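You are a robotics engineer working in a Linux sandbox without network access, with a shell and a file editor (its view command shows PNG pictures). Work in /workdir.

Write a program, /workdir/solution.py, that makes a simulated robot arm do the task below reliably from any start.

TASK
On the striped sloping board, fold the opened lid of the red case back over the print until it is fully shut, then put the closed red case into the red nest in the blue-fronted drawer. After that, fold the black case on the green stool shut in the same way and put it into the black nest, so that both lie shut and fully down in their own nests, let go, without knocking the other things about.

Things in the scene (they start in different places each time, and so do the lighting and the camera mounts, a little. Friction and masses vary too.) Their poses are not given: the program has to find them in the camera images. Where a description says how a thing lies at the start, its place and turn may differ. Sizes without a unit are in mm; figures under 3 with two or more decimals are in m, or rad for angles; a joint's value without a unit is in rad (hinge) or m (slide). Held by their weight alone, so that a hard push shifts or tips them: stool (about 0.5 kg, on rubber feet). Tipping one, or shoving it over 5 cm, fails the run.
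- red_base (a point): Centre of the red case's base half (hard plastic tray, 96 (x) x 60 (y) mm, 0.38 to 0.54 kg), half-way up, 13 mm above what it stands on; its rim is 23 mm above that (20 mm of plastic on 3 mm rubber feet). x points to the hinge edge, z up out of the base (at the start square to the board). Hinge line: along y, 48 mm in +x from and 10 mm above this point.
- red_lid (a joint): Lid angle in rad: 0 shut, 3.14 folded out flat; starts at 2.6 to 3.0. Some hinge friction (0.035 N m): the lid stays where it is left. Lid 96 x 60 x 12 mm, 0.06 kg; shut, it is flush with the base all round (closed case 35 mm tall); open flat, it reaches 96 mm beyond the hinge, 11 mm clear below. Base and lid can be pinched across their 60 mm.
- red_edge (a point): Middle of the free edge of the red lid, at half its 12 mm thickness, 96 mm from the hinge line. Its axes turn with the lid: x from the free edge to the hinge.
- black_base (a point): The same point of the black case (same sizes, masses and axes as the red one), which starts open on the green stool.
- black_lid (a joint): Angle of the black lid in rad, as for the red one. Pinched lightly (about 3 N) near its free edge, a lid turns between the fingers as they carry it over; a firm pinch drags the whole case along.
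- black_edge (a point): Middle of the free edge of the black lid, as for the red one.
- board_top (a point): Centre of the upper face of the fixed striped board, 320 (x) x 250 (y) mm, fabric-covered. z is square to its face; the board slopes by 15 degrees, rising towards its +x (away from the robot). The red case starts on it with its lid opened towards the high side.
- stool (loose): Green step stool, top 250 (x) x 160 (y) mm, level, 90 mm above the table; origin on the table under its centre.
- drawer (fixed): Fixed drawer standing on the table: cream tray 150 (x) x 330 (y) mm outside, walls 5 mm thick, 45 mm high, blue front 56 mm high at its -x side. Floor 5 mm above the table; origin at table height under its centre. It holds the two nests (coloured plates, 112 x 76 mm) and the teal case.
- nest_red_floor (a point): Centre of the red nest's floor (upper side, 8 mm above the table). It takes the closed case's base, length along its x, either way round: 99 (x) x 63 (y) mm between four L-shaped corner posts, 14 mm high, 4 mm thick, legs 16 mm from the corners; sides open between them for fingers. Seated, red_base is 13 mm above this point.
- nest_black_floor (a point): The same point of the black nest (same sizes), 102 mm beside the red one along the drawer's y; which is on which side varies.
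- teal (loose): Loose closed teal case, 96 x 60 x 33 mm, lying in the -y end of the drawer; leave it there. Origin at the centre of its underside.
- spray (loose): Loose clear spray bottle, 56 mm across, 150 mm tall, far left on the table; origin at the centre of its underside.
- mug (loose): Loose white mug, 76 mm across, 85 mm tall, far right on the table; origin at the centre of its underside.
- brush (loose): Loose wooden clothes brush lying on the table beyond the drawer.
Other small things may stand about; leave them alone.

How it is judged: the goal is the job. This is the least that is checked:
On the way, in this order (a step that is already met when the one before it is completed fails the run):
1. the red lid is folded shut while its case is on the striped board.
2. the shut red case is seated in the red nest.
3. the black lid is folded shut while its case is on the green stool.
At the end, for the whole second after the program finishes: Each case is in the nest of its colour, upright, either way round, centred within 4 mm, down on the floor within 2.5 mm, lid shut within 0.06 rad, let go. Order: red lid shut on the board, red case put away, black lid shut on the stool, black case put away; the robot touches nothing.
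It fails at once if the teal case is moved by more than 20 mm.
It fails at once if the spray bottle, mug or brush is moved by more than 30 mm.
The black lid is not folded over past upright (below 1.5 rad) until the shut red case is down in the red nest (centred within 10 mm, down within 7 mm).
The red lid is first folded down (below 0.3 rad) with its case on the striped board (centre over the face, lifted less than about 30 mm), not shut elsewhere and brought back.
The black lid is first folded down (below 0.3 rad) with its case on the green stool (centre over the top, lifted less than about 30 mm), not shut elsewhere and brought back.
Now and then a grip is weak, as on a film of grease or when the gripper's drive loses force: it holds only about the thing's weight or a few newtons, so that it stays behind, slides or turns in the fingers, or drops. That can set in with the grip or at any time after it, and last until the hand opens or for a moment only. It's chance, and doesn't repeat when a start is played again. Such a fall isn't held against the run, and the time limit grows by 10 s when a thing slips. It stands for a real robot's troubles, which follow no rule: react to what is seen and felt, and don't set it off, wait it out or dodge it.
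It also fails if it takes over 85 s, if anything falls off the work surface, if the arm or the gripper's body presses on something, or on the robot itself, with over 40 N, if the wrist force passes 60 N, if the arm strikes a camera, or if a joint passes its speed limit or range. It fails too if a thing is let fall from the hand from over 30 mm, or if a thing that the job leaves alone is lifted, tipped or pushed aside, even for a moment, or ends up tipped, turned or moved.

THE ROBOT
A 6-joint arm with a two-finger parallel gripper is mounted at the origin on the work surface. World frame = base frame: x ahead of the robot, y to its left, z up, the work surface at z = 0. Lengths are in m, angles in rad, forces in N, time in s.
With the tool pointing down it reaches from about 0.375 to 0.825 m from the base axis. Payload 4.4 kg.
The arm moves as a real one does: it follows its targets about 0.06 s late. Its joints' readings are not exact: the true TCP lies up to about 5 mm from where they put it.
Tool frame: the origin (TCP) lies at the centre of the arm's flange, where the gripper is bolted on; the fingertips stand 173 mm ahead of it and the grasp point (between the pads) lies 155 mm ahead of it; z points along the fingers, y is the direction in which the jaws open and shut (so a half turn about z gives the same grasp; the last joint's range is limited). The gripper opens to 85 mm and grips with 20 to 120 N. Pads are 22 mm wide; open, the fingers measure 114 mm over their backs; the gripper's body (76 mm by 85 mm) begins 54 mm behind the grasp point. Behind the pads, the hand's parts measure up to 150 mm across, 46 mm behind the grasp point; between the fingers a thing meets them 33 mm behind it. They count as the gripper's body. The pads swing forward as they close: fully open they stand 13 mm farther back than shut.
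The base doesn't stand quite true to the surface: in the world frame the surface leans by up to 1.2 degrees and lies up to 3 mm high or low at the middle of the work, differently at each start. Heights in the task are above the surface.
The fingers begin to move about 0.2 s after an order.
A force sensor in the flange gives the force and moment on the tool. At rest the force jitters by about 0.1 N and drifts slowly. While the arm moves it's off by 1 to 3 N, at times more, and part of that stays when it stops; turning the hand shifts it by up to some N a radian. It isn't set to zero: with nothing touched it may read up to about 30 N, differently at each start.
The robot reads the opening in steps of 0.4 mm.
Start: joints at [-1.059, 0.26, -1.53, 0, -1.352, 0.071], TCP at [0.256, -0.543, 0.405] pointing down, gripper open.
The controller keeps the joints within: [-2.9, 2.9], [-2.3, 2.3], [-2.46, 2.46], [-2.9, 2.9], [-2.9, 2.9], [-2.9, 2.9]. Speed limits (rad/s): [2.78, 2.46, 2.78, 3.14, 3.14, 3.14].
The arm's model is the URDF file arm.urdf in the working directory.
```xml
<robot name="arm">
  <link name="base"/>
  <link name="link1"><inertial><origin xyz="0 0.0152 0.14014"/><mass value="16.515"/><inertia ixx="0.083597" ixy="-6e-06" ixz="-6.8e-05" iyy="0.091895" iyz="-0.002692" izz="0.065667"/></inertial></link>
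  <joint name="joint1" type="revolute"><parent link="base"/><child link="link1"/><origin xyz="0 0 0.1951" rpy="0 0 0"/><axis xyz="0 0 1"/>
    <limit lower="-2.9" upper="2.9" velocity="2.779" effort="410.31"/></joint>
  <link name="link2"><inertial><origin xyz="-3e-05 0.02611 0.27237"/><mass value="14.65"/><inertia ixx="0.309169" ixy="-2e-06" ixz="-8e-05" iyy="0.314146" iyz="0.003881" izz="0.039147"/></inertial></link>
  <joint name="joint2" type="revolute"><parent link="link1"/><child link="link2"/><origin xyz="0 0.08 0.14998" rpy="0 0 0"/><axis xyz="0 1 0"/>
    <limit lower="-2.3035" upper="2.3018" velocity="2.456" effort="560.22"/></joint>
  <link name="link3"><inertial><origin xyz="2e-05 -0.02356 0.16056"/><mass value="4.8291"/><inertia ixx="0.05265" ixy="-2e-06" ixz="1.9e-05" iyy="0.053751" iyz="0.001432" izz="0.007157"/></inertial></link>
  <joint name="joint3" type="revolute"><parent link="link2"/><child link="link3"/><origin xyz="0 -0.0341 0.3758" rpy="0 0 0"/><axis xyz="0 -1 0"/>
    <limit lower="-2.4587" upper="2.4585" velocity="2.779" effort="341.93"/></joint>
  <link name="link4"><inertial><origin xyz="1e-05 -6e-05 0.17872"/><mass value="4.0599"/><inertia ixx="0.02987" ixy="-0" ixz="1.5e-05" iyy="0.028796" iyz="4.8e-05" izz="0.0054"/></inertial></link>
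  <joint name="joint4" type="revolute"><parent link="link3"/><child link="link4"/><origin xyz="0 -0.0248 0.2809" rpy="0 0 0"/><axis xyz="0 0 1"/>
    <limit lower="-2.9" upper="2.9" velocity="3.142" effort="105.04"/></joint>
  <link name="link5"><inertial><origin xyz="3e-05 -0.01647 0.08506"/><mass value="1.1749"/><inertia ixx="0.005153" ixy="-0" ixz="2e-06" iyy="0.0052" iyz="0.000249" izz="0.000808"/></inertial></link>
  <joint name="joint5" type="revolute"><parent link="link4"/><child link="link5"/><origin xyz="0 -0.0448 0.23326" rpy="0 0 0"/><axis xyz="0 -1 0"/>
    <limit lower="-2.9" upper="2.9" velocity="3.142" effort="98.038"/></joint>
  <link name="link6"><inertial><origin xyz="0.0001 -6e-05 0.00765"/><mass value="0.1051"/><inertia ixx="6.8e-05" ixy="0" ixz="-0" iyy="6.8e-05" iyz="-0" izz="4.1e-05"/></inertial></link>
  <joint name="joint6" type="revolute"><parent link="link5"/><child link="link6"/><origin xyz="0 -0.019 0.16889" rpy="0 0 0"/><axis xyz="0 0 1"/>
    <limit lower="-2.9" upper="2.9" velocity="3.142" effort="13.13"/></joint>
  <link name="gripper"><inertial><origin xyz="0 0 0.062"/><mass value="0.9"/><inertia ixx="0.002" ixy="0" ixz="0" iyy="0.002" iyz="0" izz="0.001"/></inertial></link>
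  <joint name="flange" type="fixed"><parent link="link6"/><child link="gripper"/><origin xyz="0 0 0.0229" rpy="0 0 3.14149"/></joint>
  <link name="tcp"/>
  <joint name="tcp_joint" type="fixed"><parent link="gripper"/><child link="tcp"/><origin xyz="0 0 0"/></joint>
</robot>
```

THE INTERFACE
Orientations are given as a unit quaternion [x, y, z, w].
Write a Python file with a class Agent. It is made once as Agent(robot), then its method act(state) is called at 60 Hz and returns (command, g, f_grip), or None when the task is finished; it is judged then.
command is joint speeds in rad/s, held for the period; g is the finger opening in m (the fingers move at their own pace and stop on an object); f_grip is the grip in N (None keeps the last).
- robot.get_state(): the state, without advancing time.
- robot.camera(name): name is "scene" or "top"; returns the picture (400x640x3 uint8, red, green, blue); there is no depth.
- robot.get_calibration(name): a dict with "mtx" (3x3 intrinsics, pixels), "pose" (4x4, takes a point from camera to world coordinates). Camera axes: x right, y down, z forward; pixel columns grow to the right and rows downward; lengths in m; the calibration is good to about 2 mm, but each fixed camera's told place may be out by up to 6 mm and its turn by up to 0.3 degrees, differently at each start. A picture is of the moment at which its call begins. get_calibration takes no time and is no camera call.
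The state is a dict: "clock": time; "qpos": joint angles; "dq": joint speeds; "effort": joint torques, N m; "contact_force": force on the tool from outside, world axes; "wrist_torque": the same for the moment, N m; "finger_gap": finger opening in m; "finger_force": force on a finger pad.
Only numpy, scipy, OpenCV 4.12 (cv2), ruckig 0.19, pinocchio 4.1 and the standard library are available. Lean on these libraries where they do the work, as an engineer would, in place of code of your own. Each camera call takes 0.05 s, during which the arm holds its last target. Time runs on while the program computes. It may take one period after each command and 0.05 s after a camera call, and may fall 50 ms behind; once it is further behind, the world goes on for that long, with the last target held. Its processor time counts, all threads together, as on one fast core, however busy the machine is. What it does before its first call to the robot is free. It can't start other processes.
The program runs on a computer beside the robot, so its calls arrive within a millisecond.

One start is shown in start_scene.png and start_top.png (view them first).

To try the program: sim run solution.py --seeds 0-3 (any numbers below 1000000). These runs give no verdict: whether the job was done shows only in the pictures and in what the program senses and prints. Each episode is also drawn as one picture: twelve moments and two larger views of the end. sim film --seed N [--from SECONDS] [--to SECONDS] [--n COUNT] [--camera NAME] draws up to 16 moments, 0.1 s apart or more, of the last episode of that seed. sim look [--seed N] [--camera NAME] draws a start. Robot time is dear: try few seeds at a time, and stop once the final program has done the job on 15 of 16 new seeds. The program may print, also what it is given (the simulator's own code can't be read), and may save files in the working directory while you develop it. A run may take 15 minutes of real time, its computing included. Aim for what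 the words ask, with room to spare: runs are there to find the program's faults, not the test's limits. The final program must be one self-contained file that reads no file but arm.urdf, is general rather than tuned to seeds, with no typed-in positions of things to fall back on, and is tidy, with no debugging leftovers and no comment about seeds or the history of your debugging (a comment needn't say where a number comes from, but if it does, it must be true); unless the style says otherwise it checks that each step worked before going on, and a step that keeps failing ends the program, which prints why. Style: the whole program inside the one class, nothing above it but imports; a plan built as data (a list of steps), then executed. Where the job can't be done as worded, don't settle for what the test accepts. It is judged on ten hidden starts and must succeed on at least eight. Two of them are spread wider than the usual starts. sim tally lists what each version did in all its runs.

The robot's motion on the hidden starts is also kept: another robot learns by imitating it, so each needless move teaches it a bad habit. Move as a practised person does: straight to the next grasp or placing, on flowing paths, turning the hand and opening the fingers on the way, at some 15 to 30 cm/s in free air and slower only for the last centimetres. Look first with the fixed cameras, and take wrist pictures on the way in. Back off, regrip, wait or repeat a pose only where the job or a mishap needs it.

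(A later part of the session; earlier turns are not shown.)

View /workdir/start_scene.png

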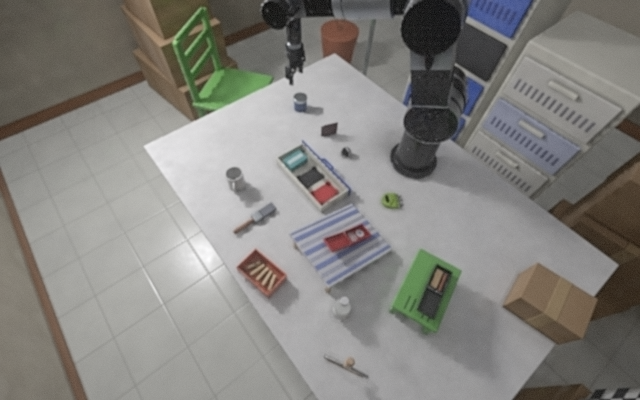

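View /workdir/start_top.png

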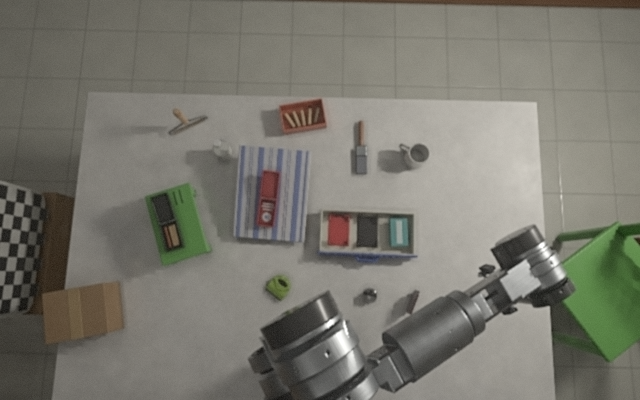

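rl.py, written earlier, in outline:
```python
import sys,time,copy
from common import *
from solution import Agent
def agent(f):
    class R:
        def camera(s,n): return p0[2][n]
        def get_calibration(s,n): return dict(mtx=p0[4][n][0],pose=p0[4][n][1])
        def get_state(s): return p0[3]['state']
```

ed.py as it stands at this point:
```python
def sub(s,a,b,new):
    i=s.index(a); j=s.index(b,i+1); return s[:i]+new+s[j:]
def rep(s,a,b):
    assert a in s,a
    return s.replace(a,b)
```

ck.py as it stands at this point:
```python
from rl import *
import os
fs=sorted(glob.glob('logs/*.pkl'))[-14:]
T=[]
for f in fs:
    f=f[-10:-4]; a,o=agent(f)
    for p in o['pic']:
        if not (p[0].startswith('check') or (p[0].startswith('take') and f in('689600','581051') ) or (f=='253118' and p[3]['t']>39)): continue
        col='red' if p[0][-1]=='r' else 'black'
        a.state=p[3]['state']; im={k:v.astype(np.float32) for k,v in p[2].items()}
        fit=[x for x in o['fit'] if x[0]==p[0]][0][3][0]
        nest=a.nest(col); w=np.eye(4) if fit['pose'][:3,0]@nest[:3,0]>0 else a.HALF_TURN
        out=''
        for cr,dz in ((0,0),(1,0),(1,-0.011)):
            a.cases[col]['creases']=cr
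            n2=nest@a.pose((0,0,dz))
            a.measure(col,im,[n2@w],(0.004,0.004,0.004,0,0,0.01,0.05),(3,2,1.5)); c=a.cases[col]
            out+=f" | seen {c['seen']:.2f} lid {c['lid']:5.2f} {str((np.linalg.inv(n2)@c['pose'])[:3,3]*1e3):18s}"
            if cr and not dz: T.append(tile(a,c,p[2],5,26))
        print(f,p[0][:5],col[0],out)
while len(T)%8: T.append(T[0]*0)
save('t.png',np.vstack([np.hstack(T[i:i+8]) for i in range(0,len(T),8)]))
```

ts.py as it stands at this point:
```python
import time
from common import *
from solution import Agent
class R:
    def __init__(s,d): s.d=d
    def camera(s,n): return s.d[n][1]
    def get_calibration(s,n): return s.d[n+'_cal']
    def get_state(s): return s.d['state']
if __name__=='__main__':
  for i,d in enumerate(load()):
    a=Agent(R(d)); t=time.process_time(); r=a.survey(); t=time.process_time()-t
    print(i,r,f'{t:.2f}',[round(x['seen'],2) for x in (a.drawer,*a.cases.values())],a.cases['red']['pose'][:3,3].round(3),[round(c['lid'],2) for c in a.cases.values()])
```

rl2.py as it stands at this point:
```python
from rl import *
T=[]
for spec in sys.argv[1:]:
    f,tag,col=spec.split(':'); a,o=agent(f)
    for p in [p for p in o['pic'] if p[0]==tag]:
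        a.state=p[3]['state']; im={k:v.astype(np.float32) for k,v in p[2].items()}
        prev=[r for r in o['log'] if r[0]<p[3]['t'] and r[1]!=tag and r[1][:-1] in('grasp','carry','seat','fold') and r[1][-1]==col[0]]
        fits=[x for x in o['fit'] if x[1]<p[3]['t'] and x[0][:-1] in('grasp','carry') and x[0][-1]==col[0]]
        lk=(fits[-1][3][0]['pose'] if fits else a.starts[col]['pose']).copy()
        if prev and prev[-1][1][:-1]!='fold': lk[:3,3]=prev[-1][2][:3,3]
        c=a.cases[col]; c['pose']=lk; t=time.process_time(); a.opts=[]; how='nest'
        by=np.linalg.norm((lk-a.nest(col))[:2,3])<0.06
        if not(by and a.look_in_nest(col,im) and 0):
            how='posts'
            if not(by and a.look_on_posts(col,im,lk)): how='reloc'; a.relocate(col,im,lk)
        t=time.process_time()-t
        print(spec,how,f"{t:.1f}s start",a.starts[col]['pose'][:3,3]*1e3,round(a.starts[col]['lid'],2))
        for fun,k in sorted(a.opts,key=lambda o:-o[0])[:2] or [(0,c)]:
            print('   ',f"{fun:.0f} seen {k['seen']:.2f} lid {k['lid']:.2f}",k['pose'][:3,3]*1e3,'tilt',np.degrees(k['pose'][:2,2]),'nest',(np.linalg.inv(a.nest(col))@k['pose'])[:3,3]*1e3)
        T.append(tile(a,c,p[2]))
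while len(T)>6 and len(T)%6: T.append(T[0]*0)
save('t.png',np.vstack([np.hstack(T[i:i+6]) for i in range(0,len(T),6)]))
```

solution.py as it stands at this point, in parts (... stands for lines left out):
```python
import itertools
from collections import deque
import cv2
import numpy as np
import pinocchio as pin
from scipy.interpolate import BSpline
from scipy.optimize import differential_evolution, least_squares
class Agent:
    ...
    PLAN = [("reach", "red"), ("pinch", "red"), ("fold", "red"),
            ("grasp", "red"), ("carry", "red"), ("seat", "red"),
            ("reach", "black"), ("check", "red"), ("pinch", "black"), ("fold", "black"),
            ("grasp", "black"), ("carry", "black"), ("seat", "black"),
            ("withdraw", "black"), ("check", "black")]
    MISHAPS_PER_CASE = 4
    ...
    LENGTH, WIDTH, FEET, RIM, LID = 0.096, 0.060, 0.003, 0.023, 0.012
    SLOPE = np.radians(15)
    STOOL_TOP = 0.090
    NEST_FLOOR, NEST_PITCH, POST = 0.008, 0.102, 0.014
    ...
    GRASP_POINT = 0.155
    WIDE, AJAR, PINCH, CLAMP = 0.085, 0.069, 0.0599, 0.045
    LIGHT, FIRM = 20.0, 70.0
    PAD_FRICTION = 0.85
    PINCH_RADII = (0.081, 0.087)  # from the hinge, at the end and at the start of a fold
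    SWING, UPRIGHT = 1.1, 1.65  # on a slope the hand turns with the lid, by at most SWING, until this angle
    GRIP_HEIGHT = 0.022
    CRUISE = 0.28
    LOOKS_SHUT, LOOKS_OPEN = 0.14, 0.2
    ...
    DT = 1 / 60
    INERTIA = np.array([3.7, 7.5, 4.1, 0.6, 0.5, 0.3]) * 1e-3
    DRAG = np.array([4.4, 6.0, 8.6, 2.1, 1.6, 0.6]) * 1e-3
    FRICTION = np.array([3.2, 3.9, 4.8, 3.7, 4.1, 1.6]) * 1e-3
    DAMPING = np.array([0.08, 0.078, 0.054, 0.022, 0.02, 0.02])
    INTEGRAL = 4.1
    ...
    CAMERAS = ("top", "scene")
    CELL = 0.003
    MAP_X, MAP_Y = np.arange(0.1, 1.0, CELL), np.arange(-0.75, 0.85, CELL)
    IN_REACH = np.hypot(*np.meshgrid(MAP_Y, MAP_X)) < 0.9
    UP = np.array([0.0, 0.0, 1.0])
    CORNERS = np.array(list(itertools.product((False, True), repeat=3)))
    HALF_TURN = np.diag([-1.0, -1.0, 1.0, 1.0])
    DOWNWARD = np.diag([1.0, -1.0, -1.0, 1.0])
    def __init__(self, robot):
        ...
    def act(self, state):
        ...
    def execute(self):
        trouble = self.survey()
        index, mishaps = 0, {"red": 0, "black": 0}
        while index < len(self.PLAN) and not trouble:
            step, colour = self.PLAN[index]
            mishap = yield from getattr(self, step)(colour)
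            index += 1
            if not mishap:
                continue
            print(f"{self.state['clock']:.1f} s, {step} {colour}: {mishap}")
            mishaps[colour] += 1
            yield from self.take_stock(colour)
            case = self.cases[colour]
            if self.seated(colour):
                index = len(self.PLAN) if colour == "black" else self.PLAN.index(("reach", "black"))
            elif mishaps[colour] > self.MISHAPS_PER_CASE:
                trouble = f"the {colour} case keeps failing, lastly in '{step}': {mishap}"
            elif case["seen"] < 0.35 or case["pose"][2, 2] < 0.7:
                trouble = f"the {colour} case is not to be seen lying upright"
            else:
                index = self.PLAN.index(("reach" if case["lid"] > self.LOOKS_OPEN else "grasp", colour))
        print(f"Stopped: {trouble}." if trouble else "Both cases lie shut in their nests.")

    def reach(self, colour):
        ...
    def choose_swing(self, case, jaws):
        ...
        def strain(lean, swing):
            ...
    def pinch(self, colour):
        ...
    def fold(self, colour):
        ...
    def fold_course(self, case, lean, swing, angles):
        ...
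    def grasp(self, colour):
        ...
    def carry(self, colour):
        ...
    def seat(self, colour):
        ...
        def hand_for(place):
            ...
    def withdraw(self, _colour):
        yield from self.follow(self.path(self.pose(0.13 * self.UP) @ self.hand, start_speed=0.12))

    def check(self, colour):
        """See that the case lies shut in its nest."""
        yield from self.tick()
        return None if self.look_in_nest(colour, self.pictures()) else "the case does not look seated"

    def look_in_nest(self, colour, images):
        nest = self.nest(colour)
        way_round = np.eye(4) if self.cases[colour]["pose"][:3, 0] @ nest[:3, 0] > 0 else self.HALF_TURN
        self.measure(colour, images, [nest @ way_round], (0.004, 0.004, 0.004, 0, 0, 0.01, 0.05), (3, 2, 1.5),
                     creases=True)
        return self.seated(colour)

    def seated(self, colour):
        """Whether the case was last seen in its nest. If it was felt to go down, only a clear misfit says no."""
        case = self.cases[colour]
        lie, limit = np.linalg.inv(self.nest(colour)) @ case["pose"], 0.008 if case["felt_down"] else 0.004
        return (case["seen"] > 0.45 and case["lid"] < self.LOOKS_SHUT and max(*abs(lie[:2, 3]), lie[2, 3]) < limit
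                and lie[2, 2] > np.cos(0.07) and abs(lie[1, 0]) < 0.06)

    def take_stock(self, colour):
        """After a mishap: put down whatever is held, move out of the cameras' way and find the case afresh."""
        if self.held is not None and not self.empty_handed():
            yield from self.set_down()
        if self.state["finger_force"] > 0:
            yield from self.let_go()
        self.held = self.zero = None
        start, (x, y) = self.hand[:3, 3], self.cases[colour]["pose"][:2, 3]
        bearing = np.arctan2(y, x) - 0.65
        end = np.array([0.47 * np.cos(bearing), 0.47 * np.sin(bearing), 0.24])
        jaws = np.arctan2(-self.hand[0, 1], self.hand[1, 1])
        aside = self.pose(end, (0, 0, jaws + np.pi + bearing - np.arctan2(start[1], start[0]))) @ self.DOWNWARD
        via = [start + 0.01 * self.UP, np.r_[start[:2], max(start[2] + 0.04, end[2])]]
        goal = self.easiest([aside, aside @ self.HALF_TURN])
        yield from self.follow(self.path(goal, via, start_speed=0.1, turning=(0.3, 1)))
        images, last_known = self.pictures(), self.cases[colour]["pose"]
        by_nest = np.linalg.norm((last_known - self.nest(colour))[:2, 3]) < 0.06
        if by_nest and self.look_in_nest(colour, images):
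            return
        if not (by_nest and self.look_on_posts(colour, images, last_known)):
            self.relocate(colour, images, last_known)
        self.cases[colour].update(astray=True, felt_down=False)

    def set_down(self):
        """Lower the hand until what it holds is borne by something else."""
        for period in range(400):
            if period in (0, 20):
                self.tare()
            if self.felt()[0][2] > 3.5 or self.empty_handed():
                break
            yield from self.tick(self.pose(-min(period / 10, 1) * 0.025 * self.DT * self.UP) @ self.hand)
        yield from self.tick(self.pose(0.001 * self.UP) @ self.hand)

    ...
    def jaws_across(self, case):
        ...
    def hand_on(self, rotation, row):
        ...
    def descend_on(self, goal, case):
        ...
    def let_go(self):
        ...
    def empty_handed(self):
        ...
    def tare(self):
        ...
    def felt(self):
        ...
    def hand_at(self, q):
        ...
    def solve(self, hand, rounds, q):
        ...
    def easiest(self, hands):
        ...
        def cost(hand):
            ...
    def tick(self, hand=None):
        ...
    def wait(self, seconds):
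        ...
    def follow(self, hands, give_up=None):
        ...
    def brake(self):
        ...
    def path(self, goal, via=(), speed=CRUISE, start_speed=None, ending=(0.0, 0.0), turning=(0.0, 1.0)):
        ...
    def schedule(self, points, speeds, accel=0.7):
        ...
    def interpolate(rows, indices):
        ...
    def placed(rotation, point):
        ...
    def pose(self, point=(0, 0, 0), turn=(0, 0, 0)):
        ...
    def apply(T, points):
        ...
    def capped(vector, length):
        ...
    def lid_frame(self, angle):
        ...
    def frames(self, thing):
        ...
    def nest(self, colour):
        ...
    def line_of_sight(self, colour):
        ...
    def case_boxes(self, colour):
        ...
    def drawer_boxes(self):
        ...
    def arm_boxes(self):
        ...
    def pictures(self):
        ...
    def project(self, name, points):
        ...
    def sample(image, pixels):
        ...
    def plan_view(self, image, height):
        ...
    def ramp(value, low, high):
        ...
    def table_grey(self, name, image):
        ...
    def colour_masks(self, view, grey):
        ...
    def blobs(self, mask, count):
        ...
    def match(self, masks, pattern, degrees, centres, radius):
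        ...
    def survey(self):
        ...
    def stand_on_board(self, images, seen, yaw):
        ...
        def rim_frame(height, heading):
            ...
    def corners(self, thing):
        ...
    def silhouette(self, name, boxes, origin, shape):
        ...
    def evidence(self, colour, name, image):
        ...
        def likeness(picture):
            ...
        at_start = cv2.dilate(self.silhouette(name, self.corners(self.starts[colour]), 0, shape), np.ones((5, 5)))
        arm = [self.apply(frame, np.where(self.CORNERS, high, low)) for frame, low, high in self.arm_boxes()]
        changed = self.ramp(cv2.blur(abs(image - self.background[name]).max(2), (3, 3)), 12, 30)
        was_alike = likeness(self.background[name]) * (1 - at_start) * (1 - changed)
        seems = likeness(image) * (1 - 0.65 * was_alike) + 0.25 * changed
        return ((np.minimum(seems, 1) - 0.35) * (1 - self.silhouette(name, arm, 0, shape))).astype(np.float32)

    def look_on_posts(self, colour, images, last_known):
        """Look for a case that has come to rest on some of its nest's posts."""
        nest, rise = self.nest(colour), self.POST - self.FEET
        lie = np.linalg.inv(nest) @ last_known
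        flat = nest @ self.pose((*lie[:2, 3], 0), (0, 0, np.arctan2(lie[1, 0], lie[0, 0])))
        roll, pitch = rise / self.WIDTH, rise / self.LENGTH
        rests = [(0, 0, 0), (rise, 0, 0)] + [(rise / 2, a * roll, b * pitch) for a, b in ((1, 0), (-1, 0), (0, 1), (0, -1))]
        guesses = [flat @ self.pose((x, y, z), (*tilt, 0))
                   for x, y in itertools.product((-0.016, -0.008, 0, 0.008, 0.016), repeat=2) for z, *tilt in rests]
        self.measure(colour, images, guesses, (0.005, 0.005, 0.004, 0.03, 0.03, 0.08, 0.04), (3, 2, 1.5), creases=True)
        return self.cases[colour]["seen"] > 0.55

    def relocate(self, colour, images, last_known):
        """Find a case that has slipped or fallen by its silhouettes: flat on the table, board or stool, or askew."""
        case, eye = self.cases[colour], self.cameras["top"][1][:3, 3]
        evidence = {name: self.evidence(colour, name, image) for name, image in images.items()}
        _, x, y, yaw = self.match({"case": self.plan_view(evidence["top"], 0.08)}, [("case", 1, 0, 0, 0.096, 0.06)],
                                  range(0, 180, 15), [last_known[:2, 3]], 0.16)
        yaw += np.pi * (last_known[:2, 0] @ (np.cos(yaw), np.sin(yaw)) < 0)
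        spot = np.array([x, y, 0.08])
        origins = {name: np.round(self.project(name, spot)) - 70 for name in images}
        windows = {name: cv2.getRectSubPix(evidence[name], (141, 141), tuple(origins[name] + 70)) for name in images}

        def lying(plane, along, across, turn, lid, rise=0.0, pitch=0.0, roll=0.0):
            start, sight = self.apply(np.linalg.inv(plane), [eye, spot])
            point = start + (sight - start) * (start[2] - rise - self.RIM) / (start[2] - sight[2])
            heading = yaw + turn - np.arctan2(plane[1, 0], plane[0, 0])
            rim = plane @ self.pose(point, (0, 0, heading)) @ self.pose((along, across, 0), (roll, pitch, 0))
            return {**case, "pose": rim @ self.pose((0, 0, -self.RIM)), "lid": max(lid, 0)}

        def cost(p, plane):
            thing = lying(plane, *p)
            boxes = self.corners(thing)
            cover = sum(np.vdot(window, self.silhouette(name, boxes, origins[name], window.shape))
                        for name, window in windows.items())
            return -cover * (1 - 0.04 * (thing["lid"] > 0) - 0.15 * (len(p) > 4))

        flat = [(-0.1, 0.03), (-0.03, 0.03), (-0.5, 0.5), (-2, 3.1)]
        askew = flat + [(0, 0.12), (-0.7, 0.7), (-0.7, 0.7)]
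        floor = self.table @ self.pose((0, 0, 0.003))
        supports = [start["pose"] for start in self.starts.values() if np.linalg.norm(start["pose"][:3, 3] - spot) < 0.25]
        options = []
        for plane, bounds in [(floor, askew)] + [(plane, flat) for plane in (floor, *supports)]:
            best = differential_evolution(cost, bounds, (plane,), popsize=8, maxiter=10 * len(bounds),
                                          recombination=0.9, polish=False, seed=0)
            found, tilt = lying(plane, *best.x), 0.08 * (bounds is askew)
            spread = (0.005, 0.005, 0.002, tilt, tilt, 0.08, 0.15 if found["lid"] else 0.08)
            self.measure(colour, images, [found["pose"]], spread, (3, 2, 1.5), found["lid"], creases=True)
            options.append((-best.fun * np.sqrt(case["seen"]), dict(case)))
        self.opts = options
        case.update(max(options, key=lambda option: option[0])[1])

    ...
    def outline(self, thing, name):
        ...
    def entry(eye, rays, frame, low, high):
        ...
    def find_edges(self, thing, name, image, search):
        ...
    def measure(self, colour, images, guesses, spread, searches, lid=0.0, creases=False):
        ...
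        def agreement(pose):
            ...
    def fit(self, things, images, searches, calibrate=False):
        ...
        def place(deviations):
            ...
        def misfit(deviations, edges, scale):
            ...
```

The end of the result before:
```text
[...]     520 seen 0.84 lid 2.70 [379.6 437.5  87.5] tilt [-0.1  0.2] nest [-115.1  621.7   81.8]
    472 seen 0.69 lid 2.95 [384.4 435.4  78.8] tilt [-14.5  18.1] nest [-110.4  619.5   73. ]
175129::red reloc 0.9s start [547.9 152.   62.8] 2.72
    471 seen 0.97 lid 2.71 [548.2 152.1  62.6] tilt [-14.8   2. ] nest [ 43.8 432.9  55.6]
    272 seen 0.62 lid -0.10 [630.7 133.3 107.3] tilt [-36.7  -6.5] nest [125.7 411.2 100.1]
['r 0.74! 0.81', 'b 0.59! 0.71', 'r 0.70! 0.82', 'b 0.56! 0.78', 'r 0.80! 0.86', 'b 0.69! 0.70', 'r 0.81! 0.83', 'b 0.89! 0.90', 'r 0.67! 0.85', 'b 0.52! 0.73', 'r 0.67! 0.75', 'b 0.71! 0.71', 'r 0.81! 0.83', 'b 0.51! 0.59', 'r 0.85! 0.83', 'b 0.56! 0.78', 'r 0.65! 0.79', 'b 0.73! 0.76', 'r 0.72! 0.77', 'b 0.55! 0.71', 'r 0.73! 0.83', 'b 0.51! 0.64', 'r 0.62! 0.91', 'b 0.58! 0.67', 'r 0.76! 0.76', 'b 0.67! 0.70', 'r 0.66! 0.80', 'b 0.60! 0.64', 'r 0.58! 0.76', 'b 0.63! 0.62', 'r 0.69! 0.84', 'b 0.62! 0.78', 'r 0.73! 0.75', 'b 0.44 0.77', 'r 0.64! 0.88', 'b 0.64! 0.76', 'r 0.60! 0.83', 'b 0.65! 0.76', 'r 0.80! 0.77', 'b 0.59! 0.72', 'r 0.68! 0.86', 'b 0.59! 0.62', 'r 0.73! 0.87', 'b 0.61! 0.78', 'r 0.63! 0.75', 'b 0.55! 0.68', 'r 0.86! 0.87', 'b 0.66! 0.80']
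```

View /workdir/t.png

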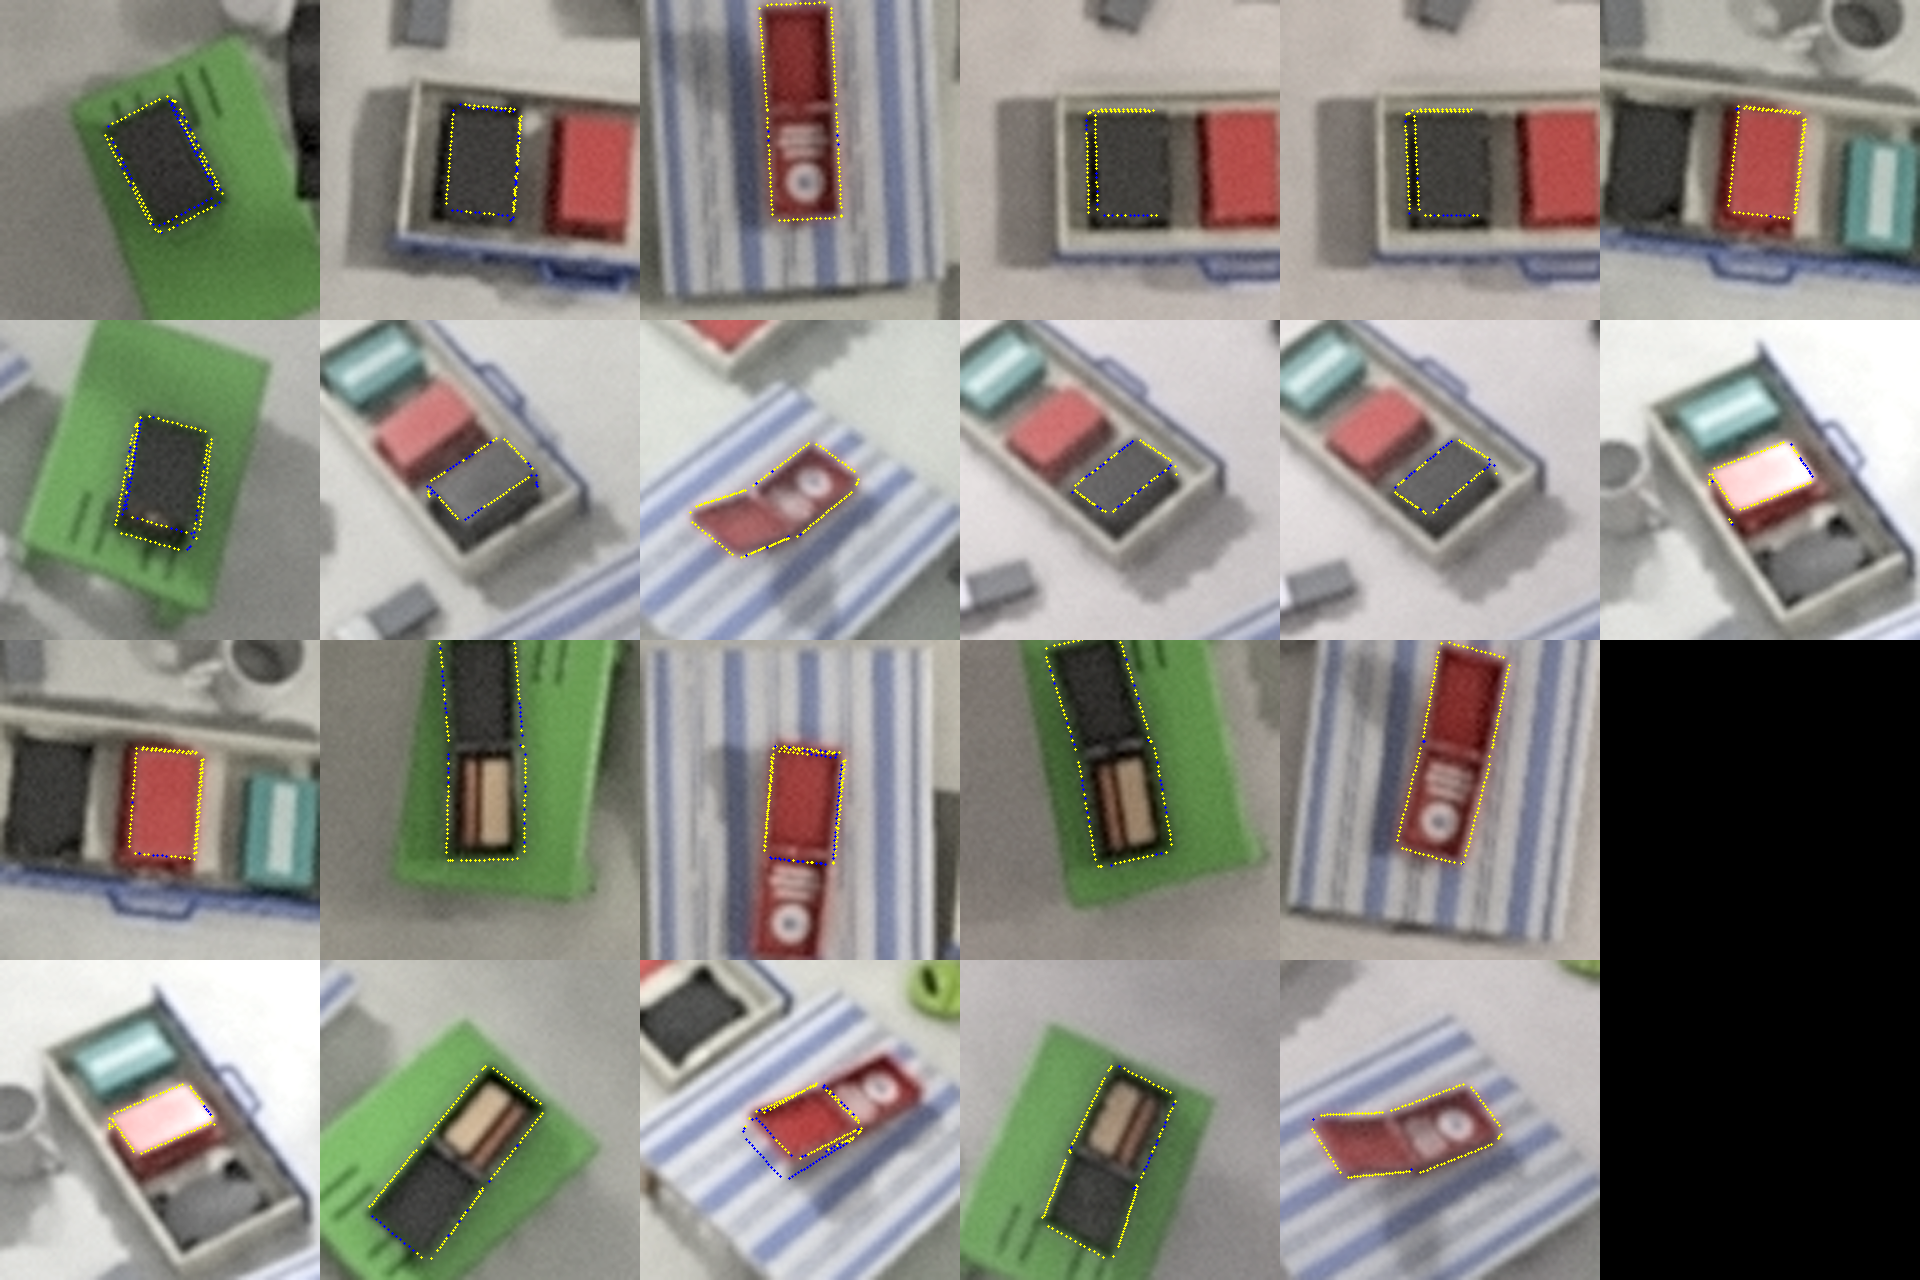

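```bash
cd /workdir && cat > pr.py <<'E'
from rl import *
fs=sorted(glob.glob('logs/*.pkl'))[-14:]
for f in fs:
    f=f[-10:-4]; a,o=agent(f); out=[]
    for p in o['pic']:
      if p[0][:5] not in('check','take_','grasp','carry'): continue
      for col in ('red','black'):
        if p[0][-1]!=col[0]: continue
        a.state=p[3]['state']; im=p[2]['scene'].astype(np.float32)
        th={**a.cases[col],'pose':a.nest(col),'lid':0.}
        sil=a.silhouette('scene',a.corners(th),0,im.shape[:2])
        e=a.evidence(col,'scene',im)
        # side faces
        u,z=np.meshgrid(np.linspace(-0.8,0.8,9),(0.02,0.024,0.028)); ray=a.line_of_sight(col); sg=np.sign(ray)
        side=np.stack([u*0.048,0*u+0.03*sg[1],z],-1); top=np.stack([u*0.048,0*u+(z-0.024)*3,0*u+0.035],-1)
        S=lambda I,P: np.median(a.sample(I,a.project('scene',a.apply(th['pose'],P))).sum(-1))
        out.append(f"{p[0][:5]}{col[0]} {S(im,side)/S(im,top):.2f}/{S(a.background['scene'],side)/S(a.background['scene'],top):.2f} e{(e*sil).sum()/sil.sum():.2f}")
    print(f,' | '.join(out))
E
python pr.py
```

```text
655545 take_r 0.96/0.95 e-0.08
766307 take_r 1.05/1.02 e-0.06
175129 take_r 0.98/0.96 e-0.07
632947 take_r 0.97/0.97 e-0.08
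963946 graspr 0.95/0.95 e-0.08 | carryr 0.96/0.95 e-0.02 | checkr 0.46/0.95 e0.41 | graspb 1.00/1.01 e-0.23 | carryb 1.01/1.01 e-0.25 | checkb 0.22/1.01 e0.11
377776 graspr 0.97/0.97 e-0.08 | carryr 0.97/0.97 e-0.00 | checkr 0.56/0.97 e0.38 | graspb 0.99/0.99 e-0.02 | carryb 0.99/0.99 e0.05 | take_b 0.88/0.99 e0.20
753170 graspr 1.04/1.02 e-0.06 | carryr 1.02/1.02 e0.02 | checkr 0.63/1.02 e0.48 | graspb 1.08/1.10 e-0.09 | carryb 1.05/1.10 e0.02 | checkb 0.84/1.10 e0.18
145639 graspr 0.98/0.96 e-0.10 | take_r 0.97/0.96 e-0.06
818313 graspr 0.98/0.97 e-0.08 | graspr 0.98/0.97 e-0.08 | carryr 0.96/0.97 e0.00 | checkr 0.54/0.97 e0.38 | graspb 1.02/0.99 e-0.02 | graspb 0.99/0.99 e-0.02 | carryb 0.99/0.99 e0.05 | checkb 0.60/0.99 e0.19
581051 graspr 0.98/0.96 e-0.10 | graspr 0.98/0.96 e-0.10 | carryr 0.98/0.96 e0.01 | checkr 0.64/0.96 e0.32 | graspb 1.02/0.96 e-0.04 | graspb 1.01/0.96 e-0.04 | carryb 1.02/0.96 e0.03 | checkb 0.74/0.96 e0.06 | take_b 0.74/0.96 e0.03 | checkr 0.58/0.96 e0.23 | take_b 0.74/0.96 e0.03
885604 graspr 0.98/0.97 e-0.09 | graspr 0.99/0.97 e-0.09 | carryr 0.96/0.97 e-0.04 | checkr 0.70/0.97 e0.35 | graspb 1.01/0.99 e-0.12 | graspb 0.98/0.99 e-0.12 | carryb 0.97/0.99 e-0.10 | checkb 0.82/0.99 e0.17
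689600 graspr 1.01/0.98 e-0.07 | graspr 1.01/0.98 e-0.07 | carryr 1.03/0.98 e0.07 | checkr 0.31/0.98 e0.13 | take_r 0.31/0.98 e0.13 | graspr 0.44/0.98 e0.13 | carryr 1.03/0.98 e0.01 | checkr 0.29/0.98 e0.17 | take_r 0.28/0.98 e0.17 | checkr 0.29/0.98 e0.17 | graspb 1.08/0.99 e-0.14 | graspb 1.08/0.99 e-0.14 | carryb 1.10/0.99 e-0.11 | checkb 0.42/0.99 e0.10
530262 take_r 0.98/0.99 e-0.09 | graspr 0.98/0.99 e-0.06 | graspr 0.99/0.99 e-0.04 | carryr 0.98/0.99 e-0.06 | checkr 0.67/0.99 e0.35 | graspb 1.00/0.98 e-0.16 | graspb 0.97/0.98 e-0.15 | carryb 0.96/0.98 e-0.08 | checkb 0.85/0.98 e0.12
253118 graspr 1.02/1.00 e-0.09 | graspr 0.99/1.00 e-0.09 | carryr 1.01/1.00 e0.01 | checkr 0.48/1.00 e0.52 | take_b 1.00/0.95 e-0.03 | graspb 1.00/0.95 e-0.05 | carryb 1.02/0.95 e0.03 | take_b 0.59/0.95 e-0.02
```

```bash
cd /workdir && cat > p4.py <<'E'
from ed import *
s=open('solution.py').read()
s=sub(s,'    def look_in_nest','    def seated','''    def look_in_nest(self, colour, images, shifts=((0, 0, 0),)):
        """Measure the case as lying in or, given some shifts to try, about its nest."""
        case, nest = self.cases[colour], self.nest(colour)
        way_round = np.eye(4) if case["pose"][:3, 0] @ nest[:3, 0] > 0 else self.HALF_TURN
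        spread = (0.004, 0.004, 0.004, 0, 0, 0.01 if len(shifts) == 1 else 0.08, 0.05)
        guesses = [nest @ self.pose(shift) @ way_round for shift in shifts]
        self.measure(colour, images, guesses, spread, (3, 2, 1.5), creases=True)

        # An empty nest has edges in much the same places, but no dark side below a lighter top.
        x, d = np.meshgrid(np.linspace(-0.038, 0.038, 9), (-0.004, 0, 0.004))
        near = np.sign(self.line_of_sight(colour)[1]) * way_round[1, 1] * self.WIDTH / 2
        faces = np.stack([x, 0 * x + near, d + 0.021], -1), np.stack([x, 3 * d, 0 * x + self.RIM + self.LID], -1)
        side, top = (np.median(self.sample(images["scene"], self.project("scene", self.apply(case["pose"], face))).sum(2))
                     for face in faces)
        self.ratio = side / top
        if side > 0.92 * top:
            case["seen"] = 0.0

''')
s=rep(s,'''        return None if self.look_in_nest(colour, self.pictures()) else''','''        self.look_in_nest(colour, self.pictures())
        return None if self.seated(colour) else''')
s=sub(s,'''        images, last_known = self.pictures()''','    def set_down','''
        case, images = self.cases[colour], self.pictures()
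        last_known, found = case["pose"], False
        if np.linalg.norm((last_known - self.nest(colour))[:2, 3]) < 0.08:
            self.look_in_nest(colour, images)
            if self.seated(colour):
                return
            across = np.arange(-0.018, 0.019, 0.006)
            self.look_in_nest(colour, images, list(itertools.product(across, across, (0.005, self.POST - self.FEET))))
            found = case["seen"] > 0.55
        if not found:
            self.relocate(colour, images, last_known)
        case.update(astray=True, felt_down=False)

''')
s=sub(s,'    def look_on_posts','    def relocate','')
s=rep(s,'''            if self.seated(colour):
                index = len''','''            if not case["astray"]:
                index = len''')
s=rep(s,'''            if self.seated(colour):
                return
''','''            if self.seated(colour):
                case["astray"] = False
                return
''')
s=sub(s,'''        flat = [(-0.1, 0.03)''','''            best = diff''','''        low, high = ([(-0.11, 0.03), (-0.03, 0.03), (-0.5, 0.5), lids] for lids in ((-1, 1.4), (1.4, 3.1)))
        askew = low[:3] + [(-2, 3.1), (0, 0.12), (-0.7, 0.7), (-0.7, 0.7)]
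        floor = self.table @ self.pose((0, 0, 0.003))
        planes = [floor] + [c["pose"] for c in self.starts.values() if np.linalg.norm(c["pose"][:3, 3] - spot) < 0.25]
        options = []
        for plane, bounds in [(floor, askew), *itertools.product(planes, (low, high))]:
''')
open('solution.py','w').write(s)
s=open('rl2.py').read()
s=sub(s,"        if not(by and a.look_in","        t=time.process_time()-t","""        if by:
            ac=np.arange(-0.018,0.019,0.006); import itertools; a.look_in_nest(col,im,list(itertools.product(ac,ac,(0.005,0.011)))); how=f'posts {a.ratio:.2f}'
        if not(by and c['seen']>0.55): how='reloc'; a.relocate(col,im,lk)
""")
open('rl2.py','w').write(s)
s=open('ck.py').read()
s=sub(s,"        out=''","while len","""        c=a.cases[col]; c['pose']=fit['pose']; c['felt_down']=True; a.look_in_nest(col,im)
        print(f,p[0][:5],col[0],f"{a.ratio:.2f} seen {c['seen']:.2f} lid {c['lid']:5.2f} {(np.linalg.inv(nest)@c['pose'])[:3,3]*1e3}",a.seated(col))
""")
s=s[:s.index('while len')]
open('ck.py','w').write(s)
E
python p4.py; python ck.py; python rl2.py 253118:take_stockb:black  581051:take_stockb:black 689600:take_stockr:red  377776::red 377776:take_stockb:black 145639:take_stockr:red 175129:take_stockr:red 655545:take_stockr:red 766307:take_stockr:red
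python - <<'E'
from ts import *
o=[]
for d in load():
    a=Agent(R(d)); a.survey()
    for c in('red','black'):
        a.look_in_nest(c,a.background); o.append(round(a.ratio,2))
print(sorted(o))
E
```

View /workdir/t.png

```text
963946 check r 0.45 seen 0.99 lid  0.03 [0.7 1.5 1.7] True
963946 check b 0.22 seen 0.82 lid  0.07 [-1.3 -1.2  1.4] True
377776 check r 0.53 seen 0.96 lid -0.06 [ 1.9 -0.   1.5] True
753170 check r 0.57 seen 0.83 lid -0.02 [-2.2 -0.  -0.5] True
753170 check b 0.76 seen 0.70 lid  0.00 [ 0.8  0.9 -1.6] True
818313 check r 0.53 seen 0.97 lid -0.05 [1.8 0.  1.6] True
818313 check b 0.53 seen 0.96 lid -0.02 [-0.3 -0.9 -2.1] True
581051 check r 0.59 seen 0.91 lid  0.00 [ 0.1 -1.2 -3.1] True
581051 check b 0.71 seen 0.62 lid  0.01 [ 0.9 -0.6 -1.4] True
581051 take_ b 0.77 seen 0.58 lid -0.06 [ 1.8 -1.6  3.7] True
581051 check r 0.54 seen 0.98 lid  0.02 [ 2.9  0.7 -0.9] True
581051 take_ b 0.75 seen 0.72 lid -0.01 [ 2.  -1.2  0.6] True
885604 check r 0.59 seen 0.98 lid  0.07 [ 0.2  0.1 -4. ] True
885604 check b 0.80 seen 0.68 lid -0.03 [-0.5 -0.1  0.9] True
689600 check r 0.41 seen 0.91 lid -0.09 [ 3.8 -1.3  5.5] True
689600 take_ r 0.37 seen 0.88 lid -0.09 [ 3.6 -0.7  5.9] True
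689600 check r 0.35 seen 0.90 lid -0.07 [-0.5 -0.3  5.3] True
689600 take_ r 0.37 seen 0.92 lid -0.08 [-0.4 -0.3  6.4] True
689600 check r 0.38 seen 0.93 lid -0.08 [-0.5 -0.6  5.7] True
689600 check b 0.44 seen 0.70 lid  0.00 [ 1.3 -0.9  1.2] True
530262 check r 0.66 seen 0.98 lid  0.02 [ 0.9 -1.6 -2. ] True
530262 check b 0.85 seen 0.73 lid -0.00 [ 0.6 -0.8  0.3] True
253118 check r 0.48 seen 0.97 lid  0.07 [ 1.1 -1.8  1. ] True
253118 take_ b 0.67 seen 0.64 lid -0.03 [-3.2 -3.3 11.7] False
253118:take_stockb:black reloc 1.1s start [478.5 343.4  89.1] 2.86
    347 seen 0.67 lid 0.07 [477.  346.1  92.5] tilt [-0.1 -0.1] nest [-126.9  552.6   85.4]
    299 seen 0.59 lid 0.10 [480.2 349.5 101.7] tilt [-16.  -15.9] nest [-124.   556.4   94.7]
253118:take_stockb:black posts 0.59 0.6s start [478.5 343.4  89.1] 2.86
    0 seen 0.69 lid 0.03 [ 547.1 -207.5   28.1] tilt [-0.1 -0.1] nest [-2.2  8.7 21.5]
581051:take_stockb:black posts 0.69 0.9s start [379.4 437.5  87.8] 2.71
    0 seen 0.60 lid -0.02 [ 518.  -171.6   15.8] tilt [-0.1  0.2] nest [2.6 8.6 7.9]
581051:take_stockb:black reloc 1.8s start [379.4 437.5  87.8] 2.71
    31 seen 0.42 lid 0.54 [ 535.5 -209.    22.8] tilt [-36.8  29.9] nest [ 18.9 -29.4  14.8]
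    23 seen 0.23 lid -0.01 [ 523.2 -187.4    1.9] tilt [-0.1  0.2] nest [ 7.3 -7.3 -6. ]
689600:take_stockr:red posts 0.44 0.9s start [533.6  22.2  57.9] 2.78
    0 seen 0.89 lid -0.11 [ 598.6 -340.1   11.6] tilt [ 0.2 -0.5] nest [ 4.1 -0.6  7.7]
689600:take_stockr:red posts 0.32 0.7s start [533.6  22.2  57.9] 2.78
    0 seen 0.84 lid -0.00 [ 593.8 -338.7    9.3] tilt [ 0.2 -0.5] nest [-0.9  0.2  5.4]
377776::red reloc 1.0s start [435.  141.6  56.4] 2.87
    611 seen 0.97 lid 2.87 [434.7 141.8  56.2] tilt [-15.2  -0. ] nest [-46.2 311.   51. ]
    376 seen 0.63 lid -0.17 [518.9 132.3  80.6] tilt [-15.2  -0. ] nest [ 38.6 304.5  74.9]
377776:take_stockb:black posts 0.43 0.9s start [406.3 435.   85.6] 2.9
    0 seen 0.61 lid 0.03 [479.7 -60.7  16.7] tilt [-0.4  0.3] nest [ 6.   8.5 10.3]
145639:take_stockr:red reloc 1.0s start [547.9 152.   62.8] 2.72
    468 seen 0.80 lid -0.03 [519.9 160.1  56.7] tilt [-14.8   2. ] nest [ 15.7 441.9  49.8]
    404 seen 0.83 lid -0.04 [515.1 152.2  60.9] tilt [-0.5 22.4] nest [ 10.7 434.1  54. ]
175129:take_stockr:red reloc 1.2s start [547.9 152.   62.8] 2.72
    271 seen 0.86 lid 1.83 [534.8 157.8  58.5] tilt [-14.8   2. ] nest [ 30.5 439.1  51.5]
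    231 seen 0.85 lid 1.87 [534.9 155.7  58.4] tilt [-14.4   7.7] nest [ 30.6 436.9  51.5]
655545:take_stockr:red reloc 1.0s start [489.9  12.4  64.2] 2.74
    407 seen 0.94 lid 1.79 [483.6  13.2  62.3] tilt [-15.1   1.3] nest [-116.   266.7   55.8]
    310 seen 0.73 lid 1.53 [477.8  13.4  83.3] tilt [-0.4 -0.8] nest [-121.7  266.8   76.8]
766307:take_stockr:red reloc 0.9s start [440.5 164.8  63.3] 2.81
    409 seen 0.80 lid 1.79 [435.8 165.   62.4] tilt [-14.7  -2.2] nest [-195.   317.4   54.6]
    320 seen 0.59 lid 0.03 [454.5 166.2  67.8] tilt [-14.7  -2.2] nest [-176.5  319.9   59.9]
[np.float32(0.83), np.float32(0.85), np.float32(0.85), np.float32(0.88), np.float32(0.88), np.float32(0.89), np.float32(0.9), np.float32(0.91), np.float32(0.91), np.float32(0.92), np.float32(0.92), np.float32(0.92), np.float32(0.93), np.float32(0.93), np.float32(0.93), np.float32(0.93), np.float32(0.93), np.float32(0.94), np.float32(0.94), np.float32(0.94), np.float32(0.95), np.float32(0.95), np.float32(0.95), np.float32(0.95), np.float32(0.95), np.float32(0.96), np.float32(0.96), np.float32(0.96), np.float32(0.96), np.float32(0.97), np.float32(0.97), np.float32(0.97), np.float32(0.97), np.float32(0.97), np.float32(0.98), np.float32(0.98), np.float32(0.99), np.float32(0.99), np.float32(0.99), np.float32(1.0), np.float32(1.01), np.float32(1.01), np.float32(1.01), np.float32(1.02), np.float32(1.04), np.float32(1.06), np.float32(1.14), np.float32(1.21)]
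```

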